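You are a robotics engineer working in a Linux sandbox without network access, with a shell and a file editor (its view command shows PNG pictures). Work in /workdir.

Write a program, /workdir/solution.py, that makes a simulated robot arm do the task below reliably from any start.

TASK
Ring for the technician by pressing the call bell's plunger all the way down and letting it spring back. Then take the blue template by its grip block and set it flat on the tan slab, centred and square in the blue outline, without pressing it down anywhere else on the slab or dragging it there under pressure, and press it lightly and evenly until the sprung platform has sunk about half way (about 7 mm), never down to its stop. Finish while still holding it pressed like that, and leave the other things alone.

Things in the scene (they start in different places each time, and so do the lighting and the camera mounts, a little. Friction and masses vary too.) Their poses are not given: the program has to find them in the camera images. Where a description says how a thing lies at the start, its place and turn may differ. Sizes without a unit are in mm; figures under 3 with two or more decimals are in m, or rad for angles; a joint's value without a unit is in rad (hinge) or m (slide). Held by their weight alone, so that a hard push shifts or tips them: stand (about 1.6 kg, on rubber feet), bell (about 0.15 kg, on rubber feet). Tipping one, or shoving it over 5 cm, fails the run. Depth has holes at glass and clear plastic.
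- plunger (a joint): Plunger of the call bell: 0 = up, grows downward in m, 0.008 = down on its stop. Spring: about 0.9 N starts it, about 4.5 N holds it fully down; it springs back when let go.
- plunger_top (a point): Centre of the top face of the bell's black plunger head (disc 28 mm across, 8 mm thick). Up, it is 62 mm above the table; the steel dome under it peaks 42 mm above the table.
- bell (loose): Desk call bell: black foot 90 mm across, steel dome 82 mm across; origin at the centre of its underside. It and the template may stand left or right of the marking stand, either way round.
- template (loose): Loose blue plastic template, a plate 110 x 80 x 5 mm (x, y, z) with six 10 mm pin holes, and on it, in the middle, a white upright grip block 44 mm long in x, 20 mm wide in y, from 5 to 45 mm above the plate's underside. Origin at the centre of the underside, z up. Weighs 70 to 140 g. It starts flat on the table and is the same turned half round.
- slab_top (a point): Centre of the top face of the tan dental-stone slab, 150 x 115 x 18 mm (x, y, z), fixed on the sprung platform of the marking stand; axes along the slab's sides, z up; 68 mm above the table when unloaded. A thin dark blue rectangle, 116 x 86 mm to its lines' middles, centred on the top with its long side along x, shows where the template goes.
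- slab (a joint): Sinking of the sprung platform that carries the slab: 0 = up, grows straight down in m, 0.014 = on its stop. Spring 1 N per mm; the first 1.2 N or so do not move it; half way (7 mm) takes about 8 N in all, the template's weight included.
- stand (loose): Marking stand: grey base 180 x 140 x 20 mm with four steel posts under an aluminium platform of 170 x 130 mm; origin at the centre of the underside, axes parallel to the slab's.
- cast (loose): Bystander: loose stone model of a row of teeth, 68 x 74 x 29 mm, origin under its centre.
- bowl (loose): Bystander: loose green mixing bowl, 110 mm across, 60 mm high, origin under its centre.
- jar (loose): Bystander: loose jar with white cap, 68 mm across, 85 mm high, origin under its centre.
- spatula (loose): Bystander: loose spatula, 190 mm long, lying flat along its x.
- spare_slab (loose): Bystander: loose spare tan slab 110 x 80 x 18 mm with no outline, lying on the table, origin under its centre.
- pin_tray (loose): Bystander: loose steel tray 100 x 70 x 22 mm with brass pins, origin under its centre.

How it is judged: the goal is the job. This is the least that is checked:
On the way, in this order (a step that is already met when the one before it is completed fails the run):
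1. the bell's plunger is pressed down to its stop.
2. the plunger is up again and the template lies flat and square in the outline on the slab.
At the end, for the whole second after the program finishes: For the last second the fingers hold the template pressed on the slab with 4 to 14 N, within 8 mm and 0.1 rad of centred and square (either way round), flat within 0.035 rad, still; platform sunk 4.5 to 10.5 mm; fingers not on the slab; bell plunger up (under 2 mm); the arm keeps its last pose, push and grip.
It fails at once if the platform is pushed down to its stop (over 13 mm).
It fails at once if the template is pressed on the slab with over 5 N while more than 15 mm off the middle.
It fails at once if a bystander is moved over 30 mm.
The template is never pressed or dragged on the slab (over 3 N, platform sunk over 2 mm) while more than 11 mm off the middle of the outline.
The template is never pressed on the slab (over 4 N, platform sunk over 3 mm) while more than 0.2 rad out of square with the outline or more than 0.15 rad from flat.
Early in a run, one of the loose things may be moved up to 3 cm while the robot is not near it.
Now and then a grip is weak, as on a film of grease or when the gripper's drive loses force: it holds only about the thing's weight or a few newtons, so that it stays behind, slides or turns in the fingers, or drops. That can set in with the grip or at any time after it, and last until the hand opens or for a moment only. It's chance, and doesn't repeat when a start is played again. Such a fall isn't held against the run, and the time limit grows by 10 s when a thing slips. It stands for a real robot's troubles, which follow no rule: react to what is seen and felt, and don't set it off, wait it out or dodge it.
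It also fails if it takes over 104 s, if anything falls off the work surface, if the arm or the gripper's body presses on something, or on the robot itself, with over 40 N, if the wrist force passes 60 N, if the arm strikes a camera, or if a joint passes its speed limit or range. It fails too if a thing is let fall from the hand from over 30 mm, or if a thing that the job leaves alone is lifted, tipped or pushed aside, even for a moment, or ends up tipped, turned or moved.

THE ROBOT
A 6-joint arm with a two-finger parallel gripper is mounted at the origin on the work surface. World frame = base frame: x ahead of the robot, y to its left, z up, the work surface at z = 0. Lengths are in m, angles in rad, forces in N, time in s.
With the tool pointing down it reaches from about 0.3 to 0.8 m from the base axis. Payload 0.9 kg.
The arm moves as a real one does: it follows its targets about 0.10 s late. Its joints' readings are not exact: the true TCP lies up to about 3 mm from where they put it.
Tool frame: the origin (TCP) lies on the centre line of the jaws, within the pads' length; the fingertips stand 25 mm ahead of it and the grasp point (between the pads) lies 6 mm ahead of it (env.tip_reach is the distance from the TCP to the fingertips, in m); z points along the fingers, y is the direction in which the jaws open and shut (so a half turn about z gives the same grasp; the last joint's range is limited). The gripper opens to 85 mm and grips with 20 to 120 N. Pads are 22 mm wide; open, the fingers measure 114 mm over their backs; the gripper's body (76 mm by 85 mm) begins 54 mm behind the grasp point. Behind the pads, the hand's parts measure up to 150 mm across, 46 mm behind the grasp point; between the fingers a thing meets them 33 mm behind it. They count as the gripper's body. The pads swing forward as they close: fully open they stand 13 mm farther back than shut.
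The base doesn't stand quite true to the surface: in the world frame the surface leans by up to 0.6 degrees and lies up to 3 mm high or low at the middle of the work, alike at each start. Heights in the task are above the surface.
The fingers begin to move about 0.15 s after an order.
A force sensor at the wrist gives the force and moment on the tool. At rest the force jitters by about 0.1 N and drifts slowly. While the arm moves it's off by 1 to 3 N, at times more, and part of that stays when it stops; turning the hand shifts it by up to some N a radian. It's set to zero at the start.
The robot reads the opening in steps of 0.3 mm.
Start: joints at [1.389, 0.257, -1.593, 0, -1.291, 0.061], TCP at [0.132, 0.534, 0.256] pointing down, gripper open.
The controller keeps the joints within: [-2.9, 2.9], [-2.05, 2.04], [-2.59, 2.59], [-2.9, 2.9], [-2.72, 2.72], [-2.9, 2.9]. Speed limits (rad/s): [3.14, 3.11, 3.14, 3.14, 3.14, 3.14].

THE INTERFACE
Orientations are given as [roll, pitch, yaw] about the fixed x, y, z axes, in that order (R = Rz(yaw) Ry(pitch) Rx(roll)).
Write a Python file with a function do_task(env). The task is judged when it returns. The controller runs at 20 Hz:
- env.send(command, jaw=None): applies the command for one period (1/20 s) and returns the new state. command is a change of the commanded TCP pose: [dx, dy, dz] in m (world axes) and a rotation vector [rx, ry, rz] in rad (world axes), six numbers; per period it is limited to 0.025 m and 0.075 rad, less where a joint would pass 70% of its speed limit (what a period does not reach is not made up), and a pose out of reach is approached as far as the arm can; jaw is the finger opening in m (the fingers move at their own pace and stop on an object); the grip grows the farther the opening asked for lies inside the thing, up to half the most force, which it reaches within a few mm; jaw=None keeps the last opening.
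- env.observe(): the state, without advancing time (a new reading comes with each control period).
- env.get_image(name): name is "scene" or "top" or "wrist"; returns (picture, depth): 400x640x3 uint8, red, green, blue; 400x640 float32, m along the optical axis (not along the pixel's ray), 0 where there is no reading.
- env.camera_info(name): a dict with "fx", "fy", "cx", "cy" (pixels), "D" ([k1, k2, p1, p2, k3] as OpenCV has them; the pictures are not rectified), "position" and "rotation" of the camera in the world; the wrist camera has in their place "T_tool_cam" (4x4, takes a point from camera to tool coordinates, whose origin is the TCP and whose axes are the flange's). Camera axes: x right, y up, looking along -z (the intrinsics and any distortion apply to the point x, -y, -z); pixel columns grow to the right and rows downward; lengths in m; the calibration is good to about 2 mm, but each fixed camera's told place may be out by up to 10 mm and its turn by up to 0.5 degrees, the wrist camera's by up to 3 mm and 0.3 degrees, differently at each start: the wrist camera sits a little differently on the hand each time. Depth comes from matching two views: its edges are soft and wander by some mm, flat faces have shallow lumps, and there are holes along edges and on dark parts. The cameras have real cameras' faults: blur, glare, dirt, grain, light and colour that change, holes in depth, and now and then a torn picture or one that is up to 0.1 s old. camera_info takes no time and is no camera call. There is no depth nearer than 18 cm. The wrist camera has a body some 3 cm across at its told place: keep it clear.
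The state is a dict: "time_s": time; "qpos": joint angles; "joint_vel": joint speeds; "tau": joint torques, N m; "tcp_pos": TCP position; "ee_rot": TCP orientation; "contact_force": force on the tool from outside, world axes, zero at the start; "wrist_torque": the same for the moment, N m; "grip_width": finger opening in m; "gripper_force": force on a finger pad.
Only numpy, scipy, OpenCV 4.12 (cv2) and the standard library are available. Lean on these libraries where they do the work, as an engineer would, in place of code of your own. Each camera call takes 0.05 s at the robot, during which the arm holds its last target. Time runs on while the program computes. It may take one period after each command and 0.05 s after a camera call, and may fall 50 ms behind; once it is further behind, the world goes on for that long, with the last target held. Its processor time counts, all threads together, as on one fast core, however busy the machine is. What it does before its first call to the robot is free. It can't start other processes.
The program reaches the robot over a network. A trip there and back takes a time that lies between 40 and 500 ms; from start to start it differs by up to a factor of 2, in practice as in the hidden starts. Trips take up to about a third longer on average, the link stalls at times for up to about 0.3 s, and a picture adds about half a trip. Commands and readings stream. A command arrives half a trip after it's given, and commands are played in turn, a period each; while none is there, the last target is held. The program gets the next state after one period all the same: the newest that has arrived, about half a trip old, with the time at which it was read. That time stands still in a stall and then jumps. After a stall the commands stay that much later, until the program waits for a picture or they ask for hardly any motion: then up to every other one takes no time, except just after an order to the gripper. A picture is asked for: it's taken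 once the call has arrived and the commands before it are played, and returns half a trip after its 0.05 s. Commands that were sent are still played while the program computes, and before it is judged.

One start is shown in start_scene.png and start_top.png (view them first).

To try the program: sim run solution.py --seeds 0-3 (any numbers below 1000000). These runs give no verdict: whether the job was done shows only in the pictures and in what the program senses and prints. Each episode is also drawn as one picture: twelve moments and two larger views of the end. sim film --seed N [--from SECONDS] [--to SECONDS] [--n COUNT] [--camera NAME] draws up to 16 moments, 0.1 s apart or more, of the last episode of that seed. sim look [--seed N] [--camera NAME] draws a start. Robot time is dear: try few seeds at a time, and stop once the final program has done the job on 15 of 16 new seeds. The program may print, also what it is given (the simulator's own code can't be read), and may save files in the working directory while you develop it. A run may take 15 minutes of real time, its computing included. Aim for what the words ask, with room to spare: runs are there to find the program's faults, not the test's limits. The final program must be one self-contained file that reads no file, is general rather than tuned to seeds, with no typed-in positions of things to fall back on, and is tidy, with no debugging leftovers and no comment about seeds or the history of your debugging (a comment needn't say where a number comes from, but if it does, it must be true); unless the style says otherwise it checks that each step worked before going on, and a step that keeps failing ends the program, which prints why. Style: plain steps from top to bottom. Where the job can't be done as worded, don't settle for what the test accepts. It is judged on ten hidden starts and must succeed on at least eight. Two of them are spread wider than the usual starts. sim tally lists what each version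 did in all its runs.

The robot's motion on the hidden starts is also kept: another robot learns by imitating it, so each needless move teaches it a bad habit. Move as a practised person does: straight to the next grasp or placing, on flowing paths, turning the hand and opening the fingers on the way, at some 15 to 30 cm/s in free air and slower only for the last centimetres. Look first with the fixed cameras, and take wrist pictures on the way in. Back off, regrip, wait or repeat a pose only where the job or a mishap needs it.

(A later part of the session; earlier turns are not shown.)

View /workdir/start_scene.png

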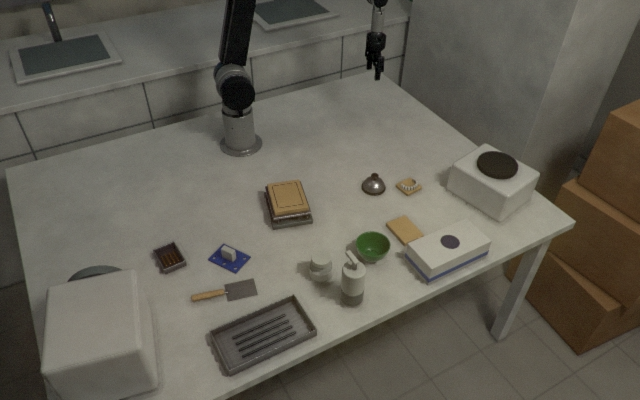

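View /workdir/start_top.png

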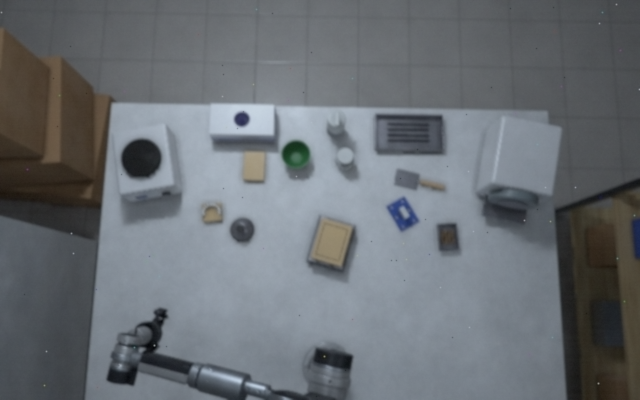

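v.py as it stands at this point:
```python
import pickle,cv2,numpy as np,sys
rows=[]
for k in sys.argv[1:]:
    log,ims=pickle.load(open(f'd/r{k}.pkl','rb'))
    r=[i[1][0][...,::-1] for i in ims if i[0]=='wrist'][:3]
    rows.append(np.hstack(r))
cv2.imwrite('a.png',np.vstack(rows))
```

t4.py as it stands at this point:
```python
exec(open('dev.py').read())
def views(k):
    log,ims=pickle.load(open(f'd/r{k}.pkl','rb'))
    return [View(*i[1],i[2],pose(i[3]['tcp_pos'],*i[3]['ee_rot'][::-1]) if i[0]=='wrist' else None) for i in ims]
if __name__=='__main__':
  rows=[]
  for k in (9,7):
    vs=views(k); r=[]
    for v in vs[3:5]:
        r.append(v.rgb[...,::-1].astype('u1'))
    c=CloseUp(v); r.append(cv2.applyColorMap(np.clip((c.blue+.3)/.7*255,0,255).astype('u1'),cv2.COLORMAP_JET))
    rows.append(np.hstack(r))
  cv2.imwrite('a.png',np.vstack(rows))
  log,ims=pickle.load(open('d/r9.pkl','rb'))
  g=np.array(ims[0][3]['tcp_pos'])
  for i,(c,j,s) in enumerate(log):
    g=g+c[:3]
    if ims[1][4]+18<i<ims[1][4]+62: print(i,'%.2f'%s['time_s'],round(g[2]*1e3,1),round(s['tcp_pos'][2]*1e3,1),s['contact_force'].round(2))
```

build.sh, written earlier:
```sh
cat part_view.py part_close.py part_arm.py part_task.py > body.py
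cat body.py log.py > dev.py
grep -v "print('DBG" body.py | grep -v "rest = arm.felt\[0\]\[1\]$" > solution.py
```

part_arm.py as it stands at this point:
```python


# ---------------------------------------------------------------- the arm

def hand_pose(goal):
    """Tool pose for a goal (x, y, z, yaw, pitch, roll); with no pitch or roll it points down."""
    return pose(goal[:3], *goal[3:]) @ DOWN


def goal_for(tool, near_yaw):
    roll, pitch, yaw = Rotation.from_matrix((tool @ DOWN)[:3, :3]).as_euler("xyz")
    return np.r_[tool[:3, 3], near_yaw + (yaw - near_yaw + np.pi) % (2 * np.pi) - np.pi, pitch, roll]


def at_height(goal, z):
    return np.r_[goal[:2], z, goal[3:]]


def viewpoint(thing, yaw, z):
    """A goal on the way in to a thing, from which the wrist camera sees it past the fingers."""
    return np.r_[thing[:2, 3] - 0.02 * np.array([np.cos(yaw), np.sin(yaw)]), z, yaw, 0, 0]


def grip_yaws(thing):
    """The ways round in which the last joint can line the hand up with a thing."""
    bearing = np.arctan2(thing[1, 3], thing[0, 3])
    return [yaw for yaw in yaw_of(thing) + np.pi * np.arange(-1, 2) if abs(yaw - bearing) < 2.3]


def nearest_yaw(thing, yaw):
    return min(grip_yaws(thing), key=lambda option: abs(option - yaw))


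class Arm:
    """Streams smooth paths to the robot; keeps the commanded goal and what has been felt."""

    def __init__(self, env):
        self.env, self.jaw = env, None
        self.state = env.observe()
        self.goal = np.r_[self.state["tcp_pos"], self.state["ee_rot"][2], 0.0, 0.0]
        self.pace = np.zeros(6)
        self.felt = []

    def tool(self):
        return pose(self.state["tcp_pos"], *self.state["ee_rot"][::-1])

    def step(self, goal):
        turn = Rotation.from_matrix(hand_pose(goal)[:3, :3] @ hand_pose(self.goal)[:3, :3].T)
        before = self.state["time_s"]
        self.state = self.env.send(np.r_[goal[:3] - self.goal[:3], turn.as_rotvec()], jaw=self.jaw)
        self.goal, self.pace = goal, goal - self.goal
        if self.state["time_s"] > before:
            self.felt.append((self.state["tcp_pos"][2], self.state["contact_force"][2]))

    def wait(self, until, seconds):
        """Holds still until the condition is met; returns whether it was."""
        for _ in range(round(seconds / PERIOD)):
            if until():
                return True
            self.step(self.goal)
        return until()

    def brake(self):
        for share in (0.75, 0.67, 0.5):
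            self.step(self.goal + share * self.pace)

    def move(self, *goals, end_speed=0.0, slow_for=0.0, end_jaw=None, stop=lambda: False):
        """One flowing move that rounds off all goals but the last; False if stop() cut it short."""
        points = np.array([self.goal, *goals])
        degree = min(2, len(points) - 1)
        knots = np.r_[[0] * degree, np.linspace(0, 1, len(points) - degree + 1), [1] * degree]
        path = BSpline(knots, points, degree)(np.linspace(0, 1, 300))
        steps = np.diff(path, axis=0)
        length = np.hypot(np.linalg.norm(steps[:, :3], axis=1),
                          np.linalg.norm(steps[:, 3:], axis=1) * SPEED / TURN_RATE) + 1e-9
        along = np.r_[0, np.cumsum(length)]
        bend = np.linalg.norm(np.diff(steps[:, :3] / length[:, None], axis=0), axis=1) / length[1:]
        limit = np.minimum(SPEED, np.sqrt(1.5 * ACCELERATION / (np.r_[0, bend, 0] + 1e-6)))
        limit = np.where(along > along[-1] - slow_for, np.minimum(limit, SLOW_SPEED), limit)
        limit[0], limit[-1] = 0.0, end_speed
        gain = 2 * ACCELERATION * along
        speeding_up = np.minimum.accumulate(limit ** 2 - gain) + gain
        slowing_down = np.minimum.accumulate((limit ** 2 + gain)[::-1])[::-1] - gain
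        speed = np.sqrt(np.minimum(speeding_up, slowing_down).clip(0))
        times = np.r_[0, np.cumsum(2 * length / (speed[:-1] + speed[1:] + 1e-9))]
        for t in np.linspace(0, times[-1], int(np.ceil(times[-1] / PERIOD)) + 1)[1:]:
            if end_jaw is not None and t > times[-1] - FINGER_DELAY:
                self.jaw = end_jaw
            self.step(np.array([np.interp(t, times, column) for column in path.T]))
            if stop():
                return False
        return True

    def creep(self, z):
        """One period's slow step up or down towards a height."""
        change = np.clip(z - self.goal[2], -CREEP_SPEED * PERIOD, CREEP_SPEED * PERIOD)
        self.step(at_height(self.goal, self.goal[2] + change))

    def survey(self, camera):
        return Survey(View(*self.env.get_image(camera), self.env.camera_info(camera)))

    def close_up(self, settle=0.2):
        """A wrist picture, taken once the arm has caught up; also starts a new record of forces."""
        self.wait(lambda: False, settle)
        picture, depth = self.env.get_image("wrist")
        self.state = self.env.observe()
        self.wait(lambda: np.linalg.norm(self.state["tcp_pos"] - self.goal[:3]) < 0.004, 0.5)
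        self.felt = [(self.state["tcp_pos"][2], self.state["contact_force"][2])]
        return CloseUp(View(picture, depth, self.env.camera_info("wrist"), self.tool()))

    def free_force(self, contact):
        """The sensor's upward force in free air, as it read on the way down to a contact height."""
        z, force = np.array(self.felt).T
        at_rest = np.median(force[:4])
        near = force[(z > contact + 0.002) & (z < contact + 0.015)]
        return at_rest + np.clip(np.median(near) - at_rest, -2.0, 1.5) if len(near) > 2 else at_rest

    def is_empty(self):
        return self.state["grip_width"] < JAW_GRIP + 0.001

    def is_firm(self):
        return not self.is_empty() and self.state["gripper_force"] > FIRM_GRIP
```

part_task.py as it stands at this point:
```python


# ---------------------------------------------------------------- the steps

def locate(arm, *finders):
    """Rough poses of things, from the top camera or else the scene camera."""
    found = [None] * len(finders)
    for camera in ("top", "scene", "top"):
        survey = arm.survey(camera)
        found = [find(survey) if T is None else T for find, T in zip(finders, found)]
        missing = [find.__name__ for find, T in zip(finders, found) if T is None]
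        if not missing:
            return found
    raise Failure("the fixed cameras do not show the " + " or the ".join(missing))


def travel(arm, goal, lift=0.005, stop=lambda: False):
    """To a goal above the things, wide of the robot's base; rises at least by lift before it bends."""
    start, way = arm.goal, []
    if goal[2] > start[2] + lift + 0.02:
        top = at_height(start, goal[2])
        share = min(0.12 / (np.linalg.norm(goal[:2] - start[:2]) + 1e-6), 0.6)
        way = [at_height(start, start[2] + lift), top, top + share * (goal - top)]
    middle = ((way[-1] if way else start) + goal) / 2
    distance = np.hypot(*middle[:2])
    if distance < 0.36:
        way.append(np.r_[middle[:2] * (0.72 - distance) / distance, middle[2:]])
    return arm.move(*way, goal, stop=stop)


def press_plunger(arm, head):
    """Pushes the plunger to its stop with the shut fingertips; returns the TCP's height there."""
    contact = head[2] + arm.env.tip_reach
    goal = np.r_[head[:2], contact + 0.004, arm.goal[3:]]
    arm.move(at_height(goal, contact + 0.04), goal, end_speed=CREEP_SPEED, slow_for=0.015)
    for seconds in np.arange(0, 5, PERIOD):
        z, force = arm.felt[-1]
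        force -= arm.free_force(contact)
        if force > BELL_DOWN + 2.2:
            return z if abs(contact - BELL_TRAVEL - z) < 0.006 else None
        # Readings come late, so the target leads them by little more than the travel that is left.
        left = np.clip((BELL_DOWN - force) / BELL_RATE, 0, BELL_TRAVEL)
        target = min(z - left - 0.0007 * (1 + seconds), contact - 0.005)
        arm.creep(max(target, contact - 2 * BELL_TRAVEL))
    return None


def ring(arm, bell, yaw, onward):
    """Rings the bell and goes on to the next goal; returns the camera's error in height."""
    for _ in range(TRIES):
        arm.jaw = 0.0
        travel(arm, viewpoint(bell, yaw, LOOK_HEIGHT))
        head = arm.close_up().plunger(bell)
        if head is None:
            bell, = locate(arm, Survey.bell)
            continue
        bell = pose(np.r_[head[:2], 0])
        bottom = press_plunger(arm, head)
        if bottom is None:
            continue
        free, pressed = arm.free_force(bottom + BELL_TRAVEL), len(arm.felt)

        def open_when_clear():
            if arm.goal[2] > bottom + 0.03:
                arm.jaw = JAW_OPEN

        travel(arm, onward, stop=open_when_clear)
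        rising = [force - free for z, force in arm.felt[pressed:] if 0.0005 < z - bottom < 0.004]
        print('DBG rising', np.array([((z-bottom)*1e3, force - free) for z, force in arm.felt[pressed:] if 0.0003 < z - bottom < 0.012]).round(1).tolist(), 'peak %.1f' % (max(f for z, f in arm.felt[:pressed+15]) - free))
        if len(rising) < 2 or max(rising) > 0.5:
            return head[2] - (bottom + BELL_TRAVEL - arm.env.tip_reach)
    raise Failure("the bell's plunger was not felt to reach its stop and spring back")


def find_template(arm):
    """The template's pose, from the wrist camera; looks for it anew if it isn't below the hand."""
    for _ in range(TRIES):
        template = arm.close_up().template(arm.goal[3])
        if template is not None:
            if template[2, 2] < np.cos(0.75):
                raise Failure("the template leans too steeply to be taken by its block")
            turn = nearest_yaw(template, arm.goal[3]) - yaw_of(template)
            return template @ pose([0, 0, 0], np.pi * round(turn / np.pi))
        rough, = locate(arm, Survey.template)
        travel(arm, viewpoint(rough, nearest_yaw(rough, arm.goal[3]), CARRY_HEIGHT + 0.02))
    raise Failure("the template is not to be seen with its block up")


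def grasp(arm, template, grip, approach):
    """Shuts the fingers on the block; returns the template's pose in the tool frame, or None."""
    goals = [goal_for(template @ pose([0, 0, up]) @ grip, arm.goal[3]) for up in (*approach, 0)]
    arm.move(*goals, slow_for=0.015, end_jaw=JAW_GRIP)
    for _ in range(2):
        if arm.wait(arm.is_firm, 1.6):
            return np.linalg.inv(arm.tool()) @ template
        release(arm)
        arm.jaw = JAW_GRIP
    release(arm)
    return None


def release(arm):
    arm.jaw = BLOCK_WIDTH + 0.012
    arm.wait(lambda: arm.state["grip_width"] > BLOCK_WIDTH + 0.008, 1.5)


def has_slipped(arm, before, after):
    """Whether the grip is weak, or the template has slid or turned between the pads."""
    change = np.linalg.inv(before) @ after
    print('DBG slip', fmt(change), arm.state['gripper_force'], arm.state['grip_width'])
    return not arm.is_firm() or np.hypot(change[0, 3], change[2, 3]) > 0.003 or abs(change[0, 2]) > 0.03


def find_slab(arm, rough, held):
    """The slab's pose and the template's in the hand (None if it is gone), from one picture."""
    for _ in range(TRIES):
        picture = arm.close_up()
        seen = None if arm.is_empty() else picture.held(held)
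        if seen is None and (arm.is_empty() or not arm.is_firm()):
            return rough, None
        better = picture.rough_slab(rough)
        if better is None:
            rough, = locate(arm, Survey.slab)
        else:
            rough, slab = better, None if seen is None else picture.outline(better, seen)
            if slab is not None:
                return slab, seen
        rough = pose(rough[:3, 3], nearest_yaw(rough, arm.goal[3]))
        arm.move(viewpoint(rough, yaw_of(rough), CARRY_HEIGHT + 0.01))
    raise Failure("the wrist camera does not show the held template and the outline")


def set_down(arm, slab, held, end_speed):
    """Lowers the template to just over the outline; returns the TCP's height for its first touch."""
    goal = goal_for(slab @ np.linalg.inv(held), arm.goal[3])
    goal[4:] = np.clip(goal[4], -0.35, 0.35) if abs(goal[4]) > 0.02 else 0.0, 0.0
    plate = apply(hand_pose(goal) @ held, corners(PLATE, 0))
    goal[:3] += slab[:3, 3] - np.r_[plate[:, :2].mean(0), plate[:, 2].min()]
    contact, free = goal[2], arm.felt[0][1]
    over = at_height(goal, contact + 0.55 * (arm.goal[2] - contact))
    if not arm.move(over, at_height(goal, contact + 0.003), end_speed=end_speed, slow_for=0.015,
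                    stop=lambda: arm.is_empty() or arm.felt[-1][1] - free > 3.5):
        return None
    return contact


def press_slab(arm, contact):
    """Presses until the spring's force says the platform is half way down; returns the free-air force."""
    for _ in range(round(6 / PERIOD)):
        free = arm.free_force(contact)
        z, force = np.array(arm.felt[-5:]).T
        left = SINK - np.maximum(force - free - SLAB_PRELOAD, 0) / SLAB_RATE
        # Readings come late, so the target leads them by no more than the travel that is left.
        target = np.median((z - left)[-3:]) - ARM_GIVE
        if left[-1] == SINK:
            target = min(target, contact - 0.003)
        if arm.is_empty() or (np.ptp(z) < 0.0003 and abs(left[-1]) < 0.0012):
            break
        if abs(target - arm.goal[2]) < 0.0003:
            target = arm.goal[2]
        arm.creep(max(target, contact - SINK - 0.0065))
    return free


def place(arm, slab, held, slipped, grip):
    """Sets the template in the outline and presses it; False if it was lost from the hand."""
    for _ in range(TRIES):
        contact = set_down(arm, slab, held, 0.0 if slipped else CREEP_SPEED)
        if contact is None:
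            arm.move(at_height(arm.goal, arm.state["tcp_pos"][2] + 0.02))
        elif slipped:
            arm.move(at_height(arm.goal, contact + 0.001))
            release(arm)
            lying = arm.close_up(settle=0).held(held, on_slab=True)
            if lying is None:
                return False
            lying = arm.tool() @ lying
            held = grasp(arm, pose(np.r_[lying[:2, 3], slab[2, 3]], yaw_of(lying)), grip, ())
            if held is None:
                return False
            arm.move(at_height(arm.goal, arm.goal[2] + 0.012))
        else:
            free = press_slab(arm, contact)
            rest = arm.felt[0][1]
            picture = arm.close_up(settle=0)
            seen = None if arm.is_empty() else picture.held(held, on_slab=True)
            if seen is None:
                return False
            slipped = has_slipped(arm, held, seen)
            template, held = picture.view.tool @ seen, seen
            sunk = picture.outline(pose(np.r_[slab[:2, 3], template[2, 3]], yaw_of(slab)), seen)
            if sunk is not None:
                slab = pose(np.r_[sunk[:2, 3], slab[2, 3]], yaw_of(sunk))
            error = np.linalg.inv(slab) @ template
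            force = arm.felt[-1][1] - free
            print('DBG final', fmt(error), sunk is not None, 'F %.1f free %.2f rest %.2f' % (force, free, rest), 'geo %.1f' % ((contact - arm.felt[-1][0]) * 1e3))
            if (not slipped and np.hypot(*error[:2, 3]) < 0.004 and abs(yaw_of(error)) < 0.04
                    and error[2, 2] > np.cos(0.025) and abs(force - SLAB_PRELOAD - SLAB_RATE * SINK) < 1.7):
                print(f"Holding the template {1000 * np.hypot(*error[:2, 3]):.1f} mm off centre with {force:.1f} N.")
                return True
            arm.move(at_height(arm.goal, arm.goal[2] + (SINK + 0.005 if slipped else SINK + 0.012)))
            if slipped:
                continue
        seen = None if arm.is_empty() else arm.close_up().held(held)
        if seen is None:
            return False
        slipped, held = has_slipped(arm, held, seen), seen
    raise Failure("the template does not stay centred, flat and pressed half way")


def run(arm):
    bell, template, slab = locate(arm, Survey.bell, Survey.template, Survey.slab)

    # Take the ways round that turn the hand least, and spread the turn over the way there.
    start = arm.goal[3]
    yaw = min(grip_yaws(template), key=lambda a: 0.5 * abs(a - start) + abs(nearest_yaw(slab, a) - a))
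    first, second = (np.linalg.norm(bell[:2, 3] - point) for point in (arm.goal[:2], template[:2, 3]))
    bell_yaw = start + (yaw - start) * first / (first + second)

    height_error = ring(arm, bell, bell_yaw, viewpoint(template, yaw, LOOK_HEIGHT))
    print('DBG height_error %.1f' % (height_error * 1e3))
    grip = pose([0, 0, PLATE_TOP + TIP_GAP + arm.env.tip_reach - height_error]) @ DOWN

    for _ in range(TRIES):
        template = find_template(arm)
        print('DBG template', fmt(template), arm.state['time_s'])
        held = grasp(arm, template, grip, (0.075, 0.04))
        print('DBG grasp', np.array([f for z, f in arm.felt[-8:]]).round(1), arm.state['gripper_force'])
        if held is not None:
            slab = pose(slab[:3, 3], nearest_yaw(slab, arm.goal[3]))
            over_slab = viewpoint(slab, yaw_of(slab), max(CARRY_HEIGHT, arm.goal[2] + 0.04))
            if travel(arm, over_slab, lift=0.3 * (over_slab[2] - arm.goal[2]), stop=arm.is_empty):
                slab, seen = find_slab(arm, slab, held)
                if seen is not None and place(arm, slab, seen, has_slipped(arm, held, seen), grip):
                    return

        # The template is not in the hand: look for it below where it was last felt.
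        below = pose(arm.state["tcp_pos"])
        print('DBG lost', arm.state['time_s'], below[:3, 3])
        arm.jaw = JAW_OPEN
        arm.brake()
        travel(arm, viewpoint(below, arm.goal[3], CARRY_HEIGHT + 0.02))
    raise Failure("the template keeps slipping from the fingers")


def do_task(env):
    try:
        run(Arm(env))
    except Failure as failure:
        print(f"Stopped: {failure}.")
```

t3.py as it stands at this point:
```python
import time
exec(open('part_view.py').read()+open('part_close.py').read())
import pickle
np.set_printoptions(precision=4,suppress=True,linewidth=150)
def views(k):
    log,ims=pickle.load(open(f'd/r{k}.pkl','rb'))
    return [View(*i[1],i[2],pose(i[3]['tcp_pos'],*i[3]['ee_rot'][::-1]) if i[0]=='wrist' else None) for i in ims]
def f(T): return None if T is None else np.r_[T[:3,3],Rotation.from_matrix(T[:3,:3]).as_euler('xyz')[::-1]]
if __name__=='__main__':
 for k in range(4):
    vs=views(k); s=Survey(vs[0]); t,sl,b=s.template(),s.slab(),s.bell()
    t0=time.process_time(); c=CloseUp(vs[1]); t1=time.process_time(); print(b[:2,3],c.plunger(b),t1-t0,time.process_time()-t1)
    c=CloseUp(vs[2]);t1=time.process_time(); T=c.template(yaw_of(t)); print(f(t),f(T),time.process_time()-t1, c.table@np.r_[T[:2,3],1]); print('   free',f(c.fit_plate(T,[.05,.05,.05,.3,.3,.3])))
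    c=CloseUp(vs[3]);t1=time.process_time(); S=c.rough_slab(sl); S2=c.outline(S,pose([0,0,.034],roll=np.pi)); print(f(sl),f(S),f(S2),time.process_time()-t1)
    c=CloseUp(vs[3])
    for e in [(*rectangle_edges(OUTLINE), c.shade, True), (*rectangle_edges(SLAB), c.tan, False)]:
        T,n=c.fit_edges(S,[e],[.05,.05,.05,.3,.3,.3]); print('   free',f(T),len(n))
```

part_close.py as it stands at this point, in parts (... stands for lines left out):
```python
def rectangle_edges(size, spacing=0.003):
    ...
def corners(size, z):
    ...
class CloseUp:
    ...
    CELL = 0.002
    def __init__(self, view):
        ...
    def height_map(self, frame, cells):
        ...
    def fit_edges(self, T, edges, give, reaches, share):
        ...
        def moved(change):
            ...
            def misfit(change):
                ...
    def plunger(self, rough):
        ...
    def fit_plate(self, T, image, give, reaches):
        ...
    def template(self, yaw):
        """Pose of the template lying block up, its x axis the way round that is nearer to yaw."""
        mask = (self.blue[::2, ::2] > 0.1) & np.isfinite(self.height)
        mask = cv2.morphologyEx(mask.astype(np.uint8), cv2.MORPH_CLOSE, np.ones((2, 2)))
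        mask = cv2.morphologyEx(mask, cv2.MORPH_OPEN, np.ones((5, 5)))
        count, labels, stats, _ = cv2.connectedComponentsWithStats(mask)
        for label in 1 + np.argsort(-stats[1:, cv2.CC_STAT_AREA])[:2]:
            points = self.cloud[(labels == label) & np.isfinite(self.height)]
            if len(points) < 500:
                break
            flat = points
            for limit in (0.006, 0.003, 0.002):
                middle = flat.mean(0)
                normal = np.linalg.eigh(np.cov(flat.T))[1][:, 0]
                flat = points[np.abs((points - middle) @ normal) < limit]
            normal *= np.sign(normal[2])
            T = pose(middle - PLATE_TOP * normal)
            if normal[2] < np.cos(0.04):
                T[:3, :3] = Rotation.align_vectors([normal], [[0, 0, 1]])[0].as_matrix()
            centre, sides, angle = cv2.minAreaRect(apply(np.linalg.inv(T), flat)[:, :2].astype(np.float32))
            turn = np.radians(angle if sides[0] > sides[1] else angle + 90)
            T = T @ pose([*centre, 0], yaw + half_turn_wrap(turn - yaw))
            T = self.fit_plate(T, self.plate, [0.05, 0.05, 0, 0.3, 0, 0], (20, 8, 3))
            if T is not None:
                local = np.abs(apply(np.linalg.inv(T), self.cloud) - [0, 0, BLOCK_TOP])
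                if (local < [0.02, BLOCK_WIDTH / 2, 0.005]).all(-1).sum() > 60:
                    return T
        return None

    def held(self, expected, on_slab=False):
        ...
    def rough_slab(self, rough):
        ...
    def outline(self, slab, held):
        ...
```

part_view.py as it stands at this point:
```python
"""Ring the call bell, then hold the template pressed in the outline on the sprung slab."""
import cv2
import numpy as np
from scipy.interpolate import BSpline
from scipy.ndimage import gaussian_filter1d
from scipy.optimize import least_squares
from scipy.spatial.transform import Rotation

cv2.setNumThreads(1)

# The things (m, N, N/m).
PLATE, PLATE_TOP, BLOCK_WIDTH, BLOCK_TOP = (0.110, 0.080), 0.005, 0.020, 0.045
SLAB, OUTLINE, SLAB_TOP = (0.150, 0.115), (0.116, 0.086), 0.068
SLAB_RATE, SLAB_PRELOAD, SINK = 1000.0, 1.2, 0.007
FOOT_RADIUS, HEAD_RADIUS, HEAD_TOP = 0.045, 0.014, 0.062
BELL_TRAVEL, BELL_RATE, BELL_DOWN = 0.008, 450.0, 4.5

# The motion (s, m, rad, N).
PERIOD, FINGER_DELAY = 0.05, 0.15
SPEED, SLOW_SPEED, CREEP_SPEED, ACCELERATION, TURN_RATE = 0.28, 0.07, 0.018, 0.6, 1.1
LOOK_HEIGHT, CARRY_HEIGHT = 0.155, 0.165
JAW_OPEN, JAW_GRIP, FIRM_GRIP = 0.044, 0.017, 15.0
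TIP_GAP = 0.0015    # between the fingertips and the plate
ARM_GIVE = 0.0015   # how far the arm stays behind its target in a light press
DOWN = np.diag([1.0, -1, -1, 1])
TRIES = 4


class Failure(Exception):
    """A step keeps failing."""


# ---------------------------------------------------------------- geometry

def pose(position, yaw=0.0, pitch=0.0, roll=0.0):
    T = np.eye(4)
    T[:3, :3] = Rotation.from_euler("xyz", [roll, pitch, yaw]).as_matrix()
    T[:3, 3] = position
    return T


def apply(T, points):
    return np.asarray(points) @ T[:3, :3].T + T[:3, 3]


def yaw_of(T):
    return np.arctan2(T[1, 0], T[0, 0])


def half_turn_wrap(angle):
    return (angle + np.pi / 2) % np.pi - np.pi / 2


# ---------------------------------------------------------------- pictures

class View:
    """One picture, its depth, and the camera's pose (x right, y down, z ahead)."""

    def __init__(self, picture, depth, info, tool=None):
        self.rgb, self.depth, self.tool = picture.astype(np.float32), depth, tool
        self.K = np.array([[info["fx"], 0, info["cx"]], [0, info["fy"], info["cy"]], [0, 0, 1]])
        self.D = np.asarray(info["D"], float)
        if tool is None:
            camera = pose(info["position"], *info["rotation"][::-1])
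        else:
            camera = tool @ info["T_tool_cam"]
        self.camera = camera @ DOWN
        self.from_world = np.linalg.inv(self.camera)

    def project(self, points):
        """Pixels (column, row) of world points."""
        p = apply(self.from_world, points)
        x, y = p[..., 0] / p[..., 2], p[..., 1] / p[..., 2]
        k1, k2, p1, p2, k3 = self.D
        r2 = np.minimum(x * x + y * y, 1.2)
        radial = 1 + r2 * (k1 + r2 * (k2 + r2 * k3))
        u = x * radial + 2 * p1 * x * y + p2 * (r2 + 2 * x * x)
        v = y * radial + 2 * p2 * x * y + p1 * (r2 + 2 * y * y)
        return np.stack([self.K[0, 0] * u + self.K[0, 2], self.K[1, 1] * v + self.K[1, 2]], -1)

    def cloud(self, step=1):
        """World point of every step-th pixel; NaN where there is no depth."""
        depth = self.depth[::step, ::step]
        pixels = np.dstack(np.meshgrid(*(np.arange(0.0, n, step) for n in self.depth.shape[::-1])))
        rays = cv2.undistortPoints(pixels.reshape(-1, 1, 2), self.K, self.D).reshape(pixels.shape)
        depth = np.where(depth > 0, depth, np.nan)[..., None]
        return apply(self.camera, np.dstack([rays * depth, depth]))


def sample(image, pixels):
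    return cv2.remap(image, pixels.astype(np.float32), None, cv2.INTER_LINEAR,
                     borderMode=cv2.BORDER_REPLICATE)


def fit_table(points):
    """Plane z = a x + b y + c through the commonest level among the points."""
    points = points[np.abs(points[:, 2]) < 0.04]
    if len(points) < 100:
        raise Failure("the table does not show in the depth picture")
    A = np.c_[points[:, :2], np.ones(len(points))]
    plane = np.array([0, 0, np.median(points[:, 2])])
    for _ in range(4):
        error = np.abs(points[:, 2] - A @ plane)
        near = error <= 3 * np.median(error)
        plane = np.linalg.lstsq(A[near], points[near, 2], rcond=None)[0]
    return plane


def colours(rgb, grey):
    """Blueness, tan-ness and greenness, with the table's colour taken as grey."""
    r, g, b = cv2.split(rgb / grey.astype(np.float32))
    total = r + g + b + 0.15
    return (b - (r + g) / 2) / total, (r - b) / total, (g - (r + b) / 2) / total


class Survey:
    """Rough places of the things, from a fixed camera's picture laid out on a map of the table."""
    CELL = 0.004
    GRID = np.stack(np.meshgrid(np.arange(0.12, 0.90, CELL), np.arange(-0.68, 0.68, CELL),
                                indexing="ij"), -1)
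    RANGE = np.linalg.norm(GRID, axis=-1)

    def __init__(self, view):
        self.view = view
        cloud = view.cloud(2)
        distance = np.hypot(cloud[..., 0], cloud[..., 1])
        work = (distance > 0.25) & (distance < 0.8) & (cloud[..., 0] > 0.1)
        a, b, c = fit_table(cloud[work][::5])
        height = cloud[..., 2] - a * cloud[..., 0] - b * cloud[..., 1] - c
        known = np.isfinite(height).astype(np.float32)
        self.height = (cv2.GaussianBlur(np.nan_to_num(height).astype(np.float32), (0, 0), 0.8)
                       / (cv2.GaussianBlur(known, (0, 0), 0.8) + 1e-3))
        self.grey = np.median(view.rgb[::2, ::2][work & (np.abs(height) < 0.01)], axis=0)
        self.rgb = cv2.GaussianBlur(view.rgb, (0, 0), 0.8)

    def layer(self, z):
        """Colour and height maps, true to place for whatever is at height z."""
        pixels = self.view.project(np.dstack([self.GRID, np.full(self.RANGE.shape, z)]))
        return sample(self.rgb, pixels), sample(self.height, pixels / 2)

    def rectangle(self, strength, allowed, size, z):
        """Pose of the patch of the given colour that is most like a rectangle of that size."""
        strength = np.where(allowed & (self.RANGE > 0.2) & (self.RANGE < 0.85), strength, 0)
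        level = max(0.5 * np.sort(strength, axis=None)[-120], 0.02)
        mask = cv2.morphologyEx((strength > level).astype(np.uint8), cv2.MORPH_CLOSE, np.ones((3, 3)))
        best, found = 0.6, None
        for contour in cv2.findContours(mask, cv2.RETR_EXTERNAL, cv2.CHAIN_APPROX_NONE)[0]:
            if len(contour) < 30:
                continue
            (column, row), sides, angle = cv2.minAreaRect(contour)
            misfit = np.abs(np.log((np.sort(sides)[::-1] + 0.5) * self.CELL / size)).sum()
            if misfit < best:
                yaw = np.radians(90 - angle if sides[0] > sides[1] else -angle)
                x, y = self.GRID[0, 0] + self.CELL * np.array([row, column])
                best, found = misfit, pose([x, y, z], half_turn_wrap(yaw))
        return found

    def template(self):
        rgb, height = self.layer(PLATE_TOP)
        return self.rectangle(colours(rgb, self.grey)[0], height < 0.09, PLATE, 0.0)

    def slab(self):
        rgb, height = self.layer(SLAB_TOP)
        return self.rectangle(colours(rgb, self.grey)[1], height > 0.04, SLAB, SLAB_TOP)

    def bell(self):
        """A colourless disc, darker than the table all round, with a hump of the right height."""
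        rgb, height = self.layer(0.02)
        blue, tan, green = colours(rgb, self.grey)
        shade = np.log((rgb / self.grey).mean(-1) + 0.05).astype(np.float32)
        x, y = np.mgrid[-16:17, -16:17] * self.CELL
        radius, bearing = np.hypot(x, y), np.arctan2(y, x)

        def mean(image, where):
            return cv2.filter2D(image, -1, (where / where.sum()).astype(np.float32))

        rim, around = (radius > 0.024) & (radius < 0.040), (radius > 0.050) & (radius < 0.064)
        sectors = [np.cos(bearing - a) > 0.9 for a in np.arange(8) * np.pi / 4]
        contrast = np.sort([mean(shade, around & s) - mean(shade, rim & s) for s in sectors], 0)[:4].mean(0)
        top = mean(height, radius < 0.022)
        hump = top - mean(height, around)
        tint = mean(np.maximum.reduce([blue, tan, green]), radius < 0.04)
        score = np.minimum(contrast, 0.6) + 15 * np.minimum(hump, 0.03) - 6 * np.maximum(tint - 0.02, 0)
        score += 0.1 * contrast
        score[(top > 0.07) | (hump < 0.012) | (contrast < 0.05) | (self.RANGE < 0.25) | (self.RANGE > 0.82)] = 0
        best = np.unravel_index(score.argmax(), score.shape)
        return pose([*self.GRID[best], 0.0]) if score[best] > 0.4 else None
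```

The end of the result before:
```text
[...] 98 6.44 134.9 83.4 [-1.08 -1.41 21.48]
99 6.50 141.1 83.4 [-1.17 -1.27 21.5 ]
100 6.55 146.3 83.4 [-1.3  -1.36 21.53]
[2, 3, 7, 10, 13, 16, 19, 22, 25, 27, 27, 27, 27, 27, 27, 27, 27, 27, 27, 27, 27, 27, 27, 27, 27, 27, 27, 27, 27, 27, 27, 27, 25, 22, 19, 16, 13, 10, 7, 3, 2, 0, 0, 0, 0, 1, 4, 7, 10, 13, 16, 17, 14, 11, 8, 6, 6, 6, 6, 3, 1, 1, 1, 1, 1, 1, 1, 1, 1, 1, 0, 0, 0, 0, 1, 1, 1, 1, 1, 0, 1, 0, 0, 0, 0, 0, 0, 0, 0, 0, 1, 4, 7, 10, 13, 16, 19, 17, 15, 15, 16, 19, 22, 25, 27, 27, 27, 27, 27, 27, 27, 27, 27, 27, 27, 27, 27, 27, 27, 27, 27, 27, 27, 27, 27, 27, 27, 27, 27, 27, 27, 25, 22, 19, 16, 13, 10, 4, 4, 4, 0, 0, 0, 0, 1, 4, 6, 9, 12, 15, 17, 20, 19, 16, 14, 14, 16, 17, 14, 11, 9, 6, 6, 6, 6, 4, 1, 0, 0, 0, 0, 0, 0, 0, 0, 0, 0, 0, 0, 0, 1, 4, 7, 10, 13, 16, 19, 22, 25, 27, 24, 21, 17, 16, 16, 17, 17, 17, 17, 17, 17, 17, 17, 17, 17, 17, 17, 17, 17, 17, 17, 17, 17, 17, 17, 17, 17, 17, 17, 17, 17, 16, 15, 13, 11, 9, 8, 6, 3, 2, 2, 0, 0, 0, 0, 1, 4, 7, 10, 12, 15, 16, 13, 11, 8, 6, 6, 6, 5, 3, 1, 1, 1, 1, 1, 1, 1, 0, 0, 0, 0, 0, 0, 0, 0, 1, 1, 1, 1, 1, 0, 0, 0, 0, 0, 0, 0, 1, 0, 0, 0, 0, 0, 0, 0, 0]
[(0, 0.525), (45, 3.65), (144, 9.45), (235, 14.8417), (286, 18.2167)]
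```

```bash
cd /workdir; python3 - <<'E'
s=open('part_arm.py').read()
s=s.replace('''slow_for=0.0, end_jaw=None, stop=lambda: False):
        """One flowing move that rounds off all goals but the last; False if stop() cut it short."""''','''slow_for=0.0, jaw=None, jaw_at=0.0, stop=lambda: False):
        """One flowing move that rounds off all goals but the last; False if stop() cut it short.

        The fingers get their order jaw_at seconds after the start or, if negative, before the end.
        """''')
s=s.replace('''            if end_jaw is not None and t > times[-1] - FINGER_DELAY:
                self.jaw = end_jaw''','''            if jaw is not None and t >= (jaw_at if jaw_at >= 0 else times[-1] + jaw_at):
                self.jaw = jaw''')
open('part_arm.py','w').write(s)
s=open('part_task.py').read()
s=s.replace("def travel(arm, goal, lift=0.005, stop=lambda: False):","def travel(arm, goal, lift=0.005, **options):").replace("arm.move(*way, goal, stop=stop)","arm.move(*way, goal, **options)")
s=s.replace('''
        def open_when_clear():
            if arm.goal[2] > bottom + 0.03:
                arm.jaw = JAW_OPEN

        travel(arm, onward, stop=open_when_clear)''','''        travel(arm, onward, jaw=JAW_OPEN, jaw_at=0.4)''')
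s=s.replace('''        arm.jaw = 0.0
        travel(arm, viewpoint(bell, yaw, LOOK_HEIGHT))''','''        travel(arm, viewpoint(bell, yaw, LOOK_HEIGHT), jaw=0.0)''')
s=s.replace("end_jaw=JAW_GRIP)","jaw=JAW_GRIP, jaw_at=-FINGER_DELAY)")
a=s.index("        z, force = arm.felt[-1]\n        force -="); b=s.index("        arm.creep(max(target, contact - 2")
s=s[:a]+'''        z, force = np.array(arm.felt[-5:]).T
        force = force - arm.free_force(contact)
        if force[-1] > BELL_DOWN + 2.2:
            return z[-1] if abs(contact - BELL_TRAVEL - z[-1]) < 0.006 else None
        # Readings come late, so the target leads them by little more than the travel that is left.
        left = np.clip((BELL_DOWN - force) / BELL_RATE, 0, BELL_TRAVEL)
        beyond = 0.0008 + 0.0015 * max(seconds - 1.3, 0)
        target = min(np.median(z - left) - beyond, contact - 0.005)
'''+s[b:]
s=s.replace('''        seen = None if arm.is_empty() else picture.held(held)
        if seen is None and (arm.is_empty() or not arm.is_firm()):
            return rough, None
        better = picture.rough_slab(rough)
        if better is None:
            rough, = locate(arm, Survey.slab)
        else:
            rough, slab = better, None if seen is None else picture.outline(better, seen)
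            if slab is not None:
                return slab, seen
        rough = pose(rough[:3, 3], nearest_yaw(rough, arm.goal[3]))
''','''        if arm.is_empty():
            return rough, None
        seen, rough = picture.held(held), picture.rough_slab(rough)
        if rough is None:
            rough, = locate(arm, Survey.slab)
        elif seen is not None:
            slab = picture.outline(rough, seen)
            if slab is not None:
                return slab, seen
        rough = pose(rough[:3, 3], nearest_yaw(rough, arm.goal[3]))
''')
s=s.replace('''        arm.jaw = JAW_OPEN
        arm.brake()
        travel(arm, viewpoint(below, arm.goal[3], CARRY_HEIGHT + 0.02))''','''        arm.brake()
        travel(arm, viewpoint(below, arm.goal[3], CARRY_HEIGHT + 0.02), jaw=JAW_OPEN)''')
open('part_task.py','w').write(s)
s=open('part_close.py').read()
s=s.replace("                flat = points[np.abs((points - middle) @ normal) < limit]","                error = np.abs((points - middle) @ normal)\n                flat = points[error <= max(limit, np.median(error))]").replace("self.blue[::2, ::2] > 0.1)","self.blue[::2, ::2] > 0.08)")
open('part_close.py','w').write(s)
s=open('part_view.py').read()
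s=s.replace("0.6, 1.1","0.6, 1.3").replace("TIP_GAP = 0.0015","TIP_GAP = 0.0012")
open('part_view.py','w').write(s)
E
sh build.sh
cat > inj.py <<'E'

_send=_Env.send
def send(s,c,jaw=None):
    d=s.__dict__; d.setdefault('n',-1); d.setdefault('done',False)
    if d['n']<0 and jaw==JAW_GRIP and c[2]>1e-4: d['n']=0
    if d['n']>=0 and not d['done']:
        n=d['n']; d['n']+=1
        if jaw>0.025: d['done']=True
        elif MODE=='stay' and n<8: jaw=0.023
        elif MODE=='drop' and ARG<=n<ARG+6: jaw=0.026
        elif MODE=='turn' and n==0:
            yaw=s.e.observe()['ee_rot'][2]; ax=np.array([-np.sin(yaw),np.cos(yaw),0])*ARG/8
            for i in range(6): _send(s,np.zeros(6),0.028)
            for i in range(8): _send(s,np.r_[0.0004,0,.0018,ax],0.028)
            for i in range(10): _send(s,np.zeros(6),JAW_GRIP if i>2 else .028)
            for i in range(8): _send(s,np.r_[-0.0004,0,.001,-ax],JAW_GRIP)
            d['back']=16
        elif MODE=='press' and len(s.ims)>=4 and len(s.log)-s.ims[3][4]>ARG: jaw=0.0204
    if d.get('back',0)>0 and d['n']>5: d['back']-=1; c=np.array(c); c[2]-=.0224/16
    return _send(s,c,jaw)
_Env.send=send
E
mk(){ (cat dev.py; echo "MODE='$1';ARG=$2"; cat inj.py) > inj_$1.py; }
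mk stay 0; mk drop 24; mk turn 0.25; mk press 30
for m in "stay 6" "drop 7" "turn 8" "press 9"; do set -- $m; sim run inj_$1.py --seeds $2; done
```

```text
seed 6: ran (21.97 s, 0.23 s of it while the program computed)
  peaks (forces smoothed over 0.04 s; joint_speed as a share of its limit): {'wrist_N': 14.22, 'joint_speed': 0.39}
  printed:
    DBG rising [[0.6, 3.6], [2.6, 2.6], [6.9, 0.0]] peak 14.3
    DBG height_error 2.8
    DBG template [471.7, -201.3, 7.7, 1.357, 0.0, 0.0] 8.65
    DBG grasp [-0.7  0.1  0.2 -0.2 -0.3 -0.1 -0.   1.9] 60.311869382858276
    DBG lost 11.0917 [ 0.4703 -0.2006  0.1097]
    DBG template [470.1, -200.9, 7.8, 1.36, 0.0, 0.0] 12.8083
    DBG grasp [ 0.4  0.4  0.4  0.2 -0.2 -0.2 -0.2  6.5] 60.20541429519653
    DBG slip [-1.2, -0.6, -0.4, -0.0, 0.003, -0.0] 59.46603298187256 0.019403999999999998
    DBG slip [-0.3, 0.0, -0.4, -0.001, -0.003, 0.0] 60.564844608306885 0.019403999999999998
    DBG final [1.2, 1.1, -6.6, -0.004, -0.001, 0.0] True F 8.2 free -1.11 rest -1.17 geo 6.4
    Holding the template 1.6 mm off centre with 8.2 N.
    saved 14 t 20.5417
seed 6 drawn, picture: /workdir/pics/film_31_6.png
1 run
seed 7: ran (22.32 s, 0.08 s of it while the program computed)
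  peaks (forces smoothed over 0.04 s; joint_speed as a share of its limit): {'wrist_N': 9.85, 'joint_speed': 0.25}
  printed:
    DBG rising [[0.7, 3.1], [8.0, -0.8]] peak 9.6
    DBG height_error 0.7
    DBG template [488.6, 368.9, 4.9, 0.456, 0.0, 0.0] 12.8
    DBG grasp [-0.7  0.1  0.4  0.  -0.5 -0.7 -0.1 18.2] 62.79749393463135
    DBG lost 17.3583 [0.5482 0.1173 0.166 ]
    Stopped: the fixed cameras do not show the template.
    saved 15 t 20.8
seed 7 drawn, picture: /workdir/pics/film_32_7.png
1 run
seed 8: ran (20.27 s, 0.7 s of it while the program computed)
  peaks (forces smoothed over 0.04 s; joint_speed as a share of its limit): {'wrist_N': 10.61, 'joint_speed': 0.23}
  printed:
    DBG rising [[1.1, 3.7], [7.3, -0.0]] peak 10.9
    DBG height_error 0.9
    DBG template [533.7, -139.5, 5.6, 0.392, 0.0, 0.0] 9.1083
    DBG grasp [-0.5 -0.9 -0.2  0.2 -0.1 -0.3  0.1 10.4] 61.47967457771301
    Stopped: the wrist camera does not show the held template and the outline.
    saved 16 t 18.5917
seed 8 drawn, picture: /workdir/pics/film_33_8.png
1 run
seed 9: ran (26.91 s, 0.28 s of it while the program computed)
  peaks (forces smoothed over 0.04 s; joint_speed as a share of its limit): {'wrist_N': 10.21, 'joint_speed': 0.32}
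  printed:
    DBG rising [[1.0, 2.8], [3.5, 1.3], [9.3, -1.5]] peak 8.0
    DBG height_error 0.9
    DBG template [413.8, -215.4, 6.3, 0.74, 0.0, 0.0] 10.2
    DBG grasp [-1.1 -0.6 -0.5 -0.3 -0.5 -0.3 -0.6  8.6] 60.59194207191467
    DBG slip [-1.6, -0.9, 0.3, -0.001, 0.01, -0.0] 59.24471139907837 0.019403999999999998
    DBG slip [-0.3, 0.1, 1.4, 0.001, -0.011, -0.0] 3.662569025254925 0.020286
    DBG final [0.7, 0.5, -7.3, 0.001, -0.002, -0.0] True F 8.7 free -1.34 rest -1.33 geo 9.3
    DBG slip [0.2, -0.2, -0.2, -0.001, -0.007, -0.0] 60.926992893218994 0.019403999999999998
    DBG slip [-0.0, 0.0, 0.4, 0.0, 0.001, -0.0] 61.71265125274658 0.019403999999999998
    DBG final [1.1, -0.2, -7.0, -0.0, -0.005, -0.0] True F 8.4 free -1.43 rest -1.58 geo 7.6
    Holding the template 1.1 mm off centre with 8.4 N.
    saved 17 t 25.375
seed 9 drawn, picture: /workdir/pics/film_34_9.png
1 run
```

```bash
cd /workdir; cat > v.py <<'E'
import pickle,cv2,numpy as np,sys
rows=[]
for k,a in zip(sys.argv[1::2],sys.argv[2::2]):
    log,ims=pickle.load(open(f'd/r{k}.pkl','rb'))
    r=[i[1][0][...,::-1] for i in ims][int(a):int(a)+3]
    rows.append(np.hstack(r+[r[0]*0]*(3-len(r))))
cv2.imwrite('a.png',np.vstack(rows))
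E
python3 v.py 15 3 16 3
```

View /workdir/a.png

View /workdir/pics/film_32_7.png

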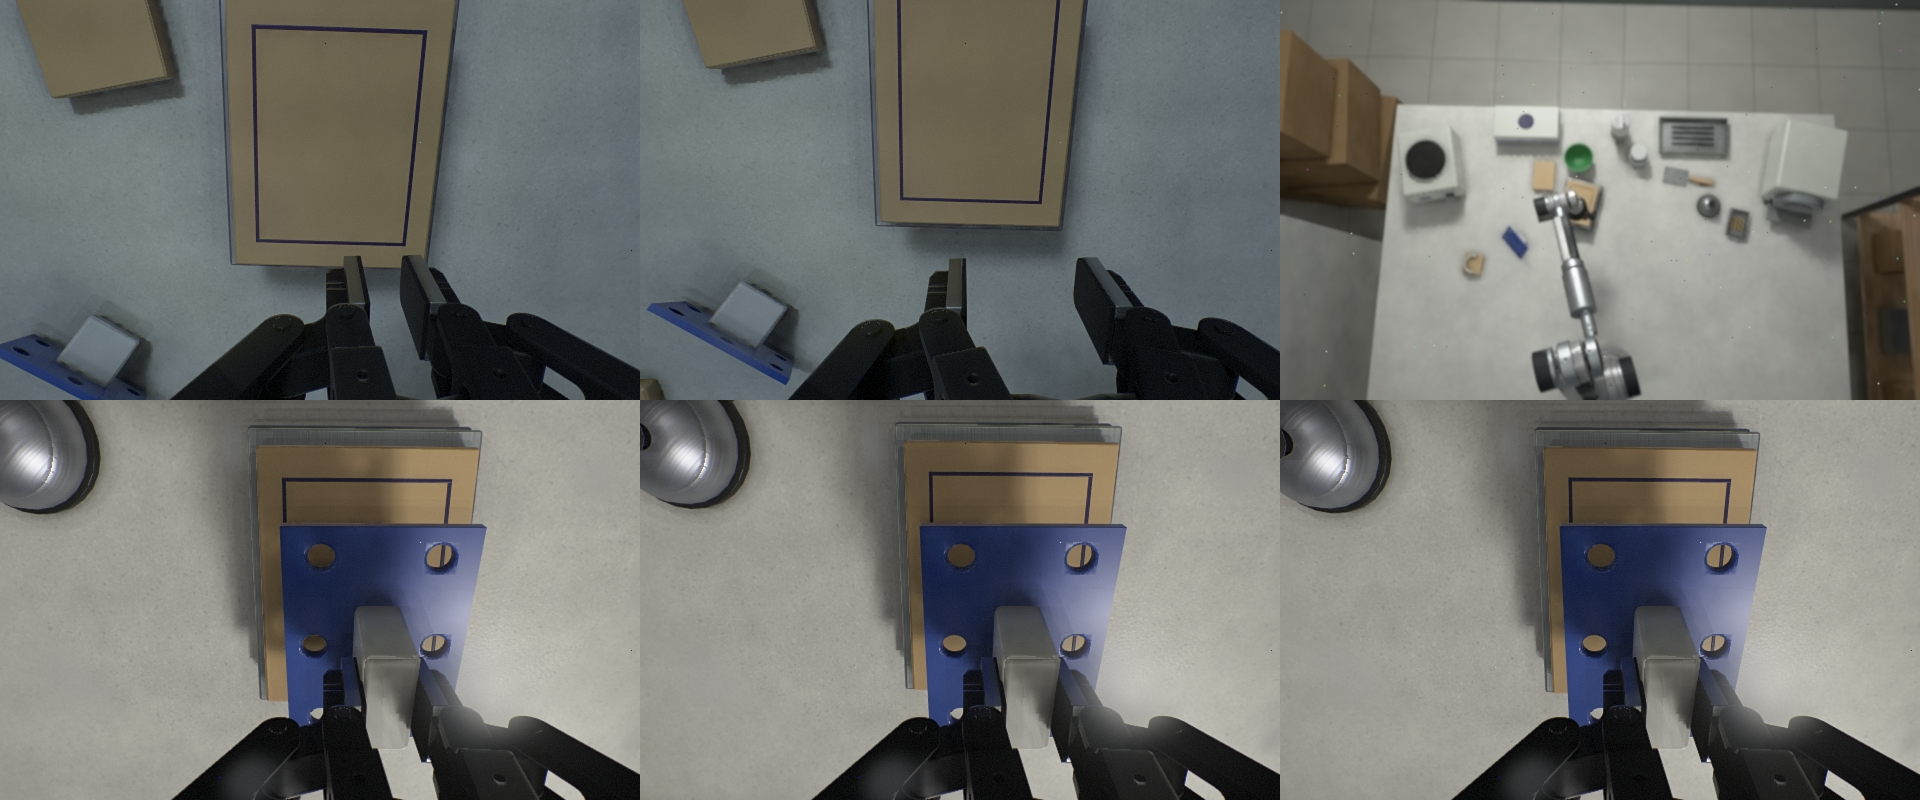

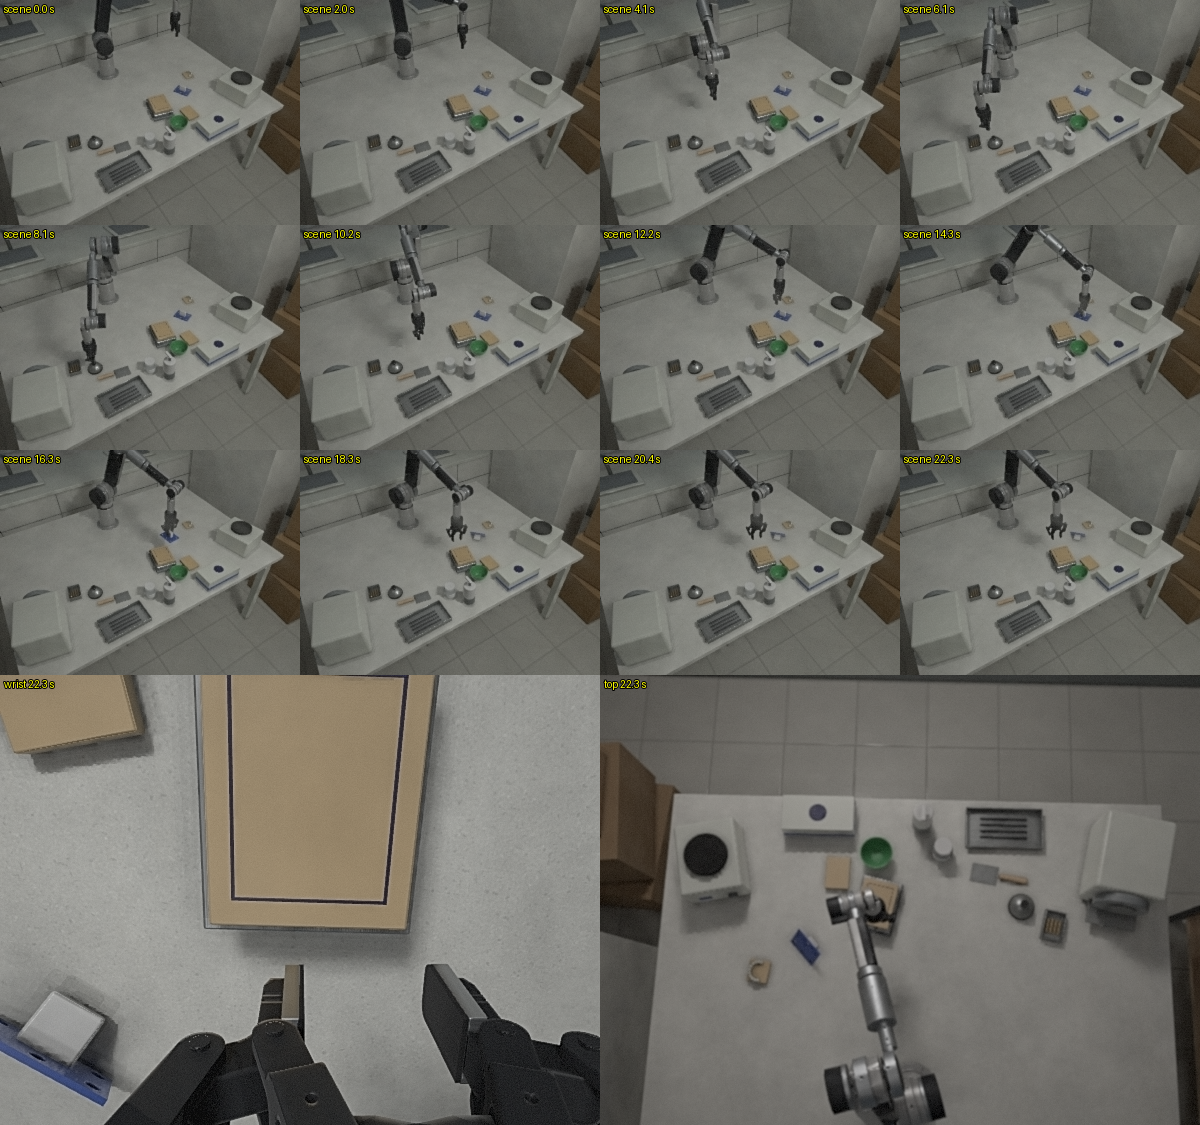

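```bash
cd /workdir; cat > t9.py <<'E'
from t4 import *
import time
vs=views(16); H=pose([0,0,.032])@DOWN
_f=CloseUp.fit_edges
def fe(s,T,*a):
    r=_f(s,T,*a); print('  ',fmt(DOWN@np.linalg.inv(s.view.tool)@T),'->',fmt(DOWN@np.linalg.inv(s.view.tool)@r[0]),len(r[1])); return r
CloseUp.fit_edges=fe
for v in vs[3:5]:
    c=CloseUp(v); t=time.process_time(); h=c.held(H); print(fmt(h),time.process_time()-t)
    S=c.rough_slab(pose([.49,.02,.068],.22)); print(fmt(S))
    if h is not None: print(fmt(c.outline(S,h)))
E
python3 t9.py
```

```text
   [-0.0, -0.0, -32.0, 0.0, 0.0, 0.0] -> [4.8, 1.2, -46.1, 0.001, -0.158, 0.0] 76
[4.8, -1.2, 46.1, -0.001, 0.158, -3.141] 0.028120461999999957
[495.0, 25.2, 73.3, 0.22, 0.0, 0.0]
   [18.0, 3.6, -92.7, -0.003, 0.0, 0.0] -> [17.4, 1.7, -92.7, -0.005, 0.0, 0.0] 122
[494.9, 23.3, 73.3, 0.218, 0.0, 0.0]
   [0.0, 0.0, -32.0, 0.0, 0.0, 0.0] -> [4.9, 1.2, -46.0, 0.002, -0.156, 0.0] 76
[4.9, -1.2, 46.0, -0.002, 0.156, -3.141] 0.027773091000000028
[496.9, 25.6, 74.2, 0.22, 0.0, 0.0]
   [22.1, 0.9, -101.5, -0.004, 0.001, 0.0] -> [20.4, -1.2, -101.5, -0.004, 0.001, 0.0] 134
[495.7, 23.3, 74.2, 0.219, 0.0, 0.0]
```

```bash
cd /workdir; cat >> t9.py <<'E'
print('exact')
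T=CloseUp(vs[2]).template(.39); log,ims=pickle.load(open('d/r16.pkl','rb'))
s=next(s for c,j,s in log[ims[2][4]:] if s['gripper_force']>15)
H=np.linalg.inv(pose(s['tcp_pos'],*s['ee_rot'][::-1]))@T
c=CloseUp(vs[3]); print(fmt(c.held(H)))
E
python3 t9.py | sed -n '/exact/,$p'
```

```text
exact
   [38.4, 1.2, -150.1, -0.004, 0.0, 0.0] -> [39.8, 2.3, -150.1, -0.004, 0.0, 0.0] 118
   [-0.3, 0.1, -30.8, 0.0, 0.0, 0.0] -> [-0.3, -0.7, -30.3, 0.008, -0.064, 0.0] 0
   [5.7, 5.1, -66.8, 0.0, -0.3, 0.0] -> [5.9, 4.2, -72.3, -0.026, -0.374, 0.009] 0
None
```

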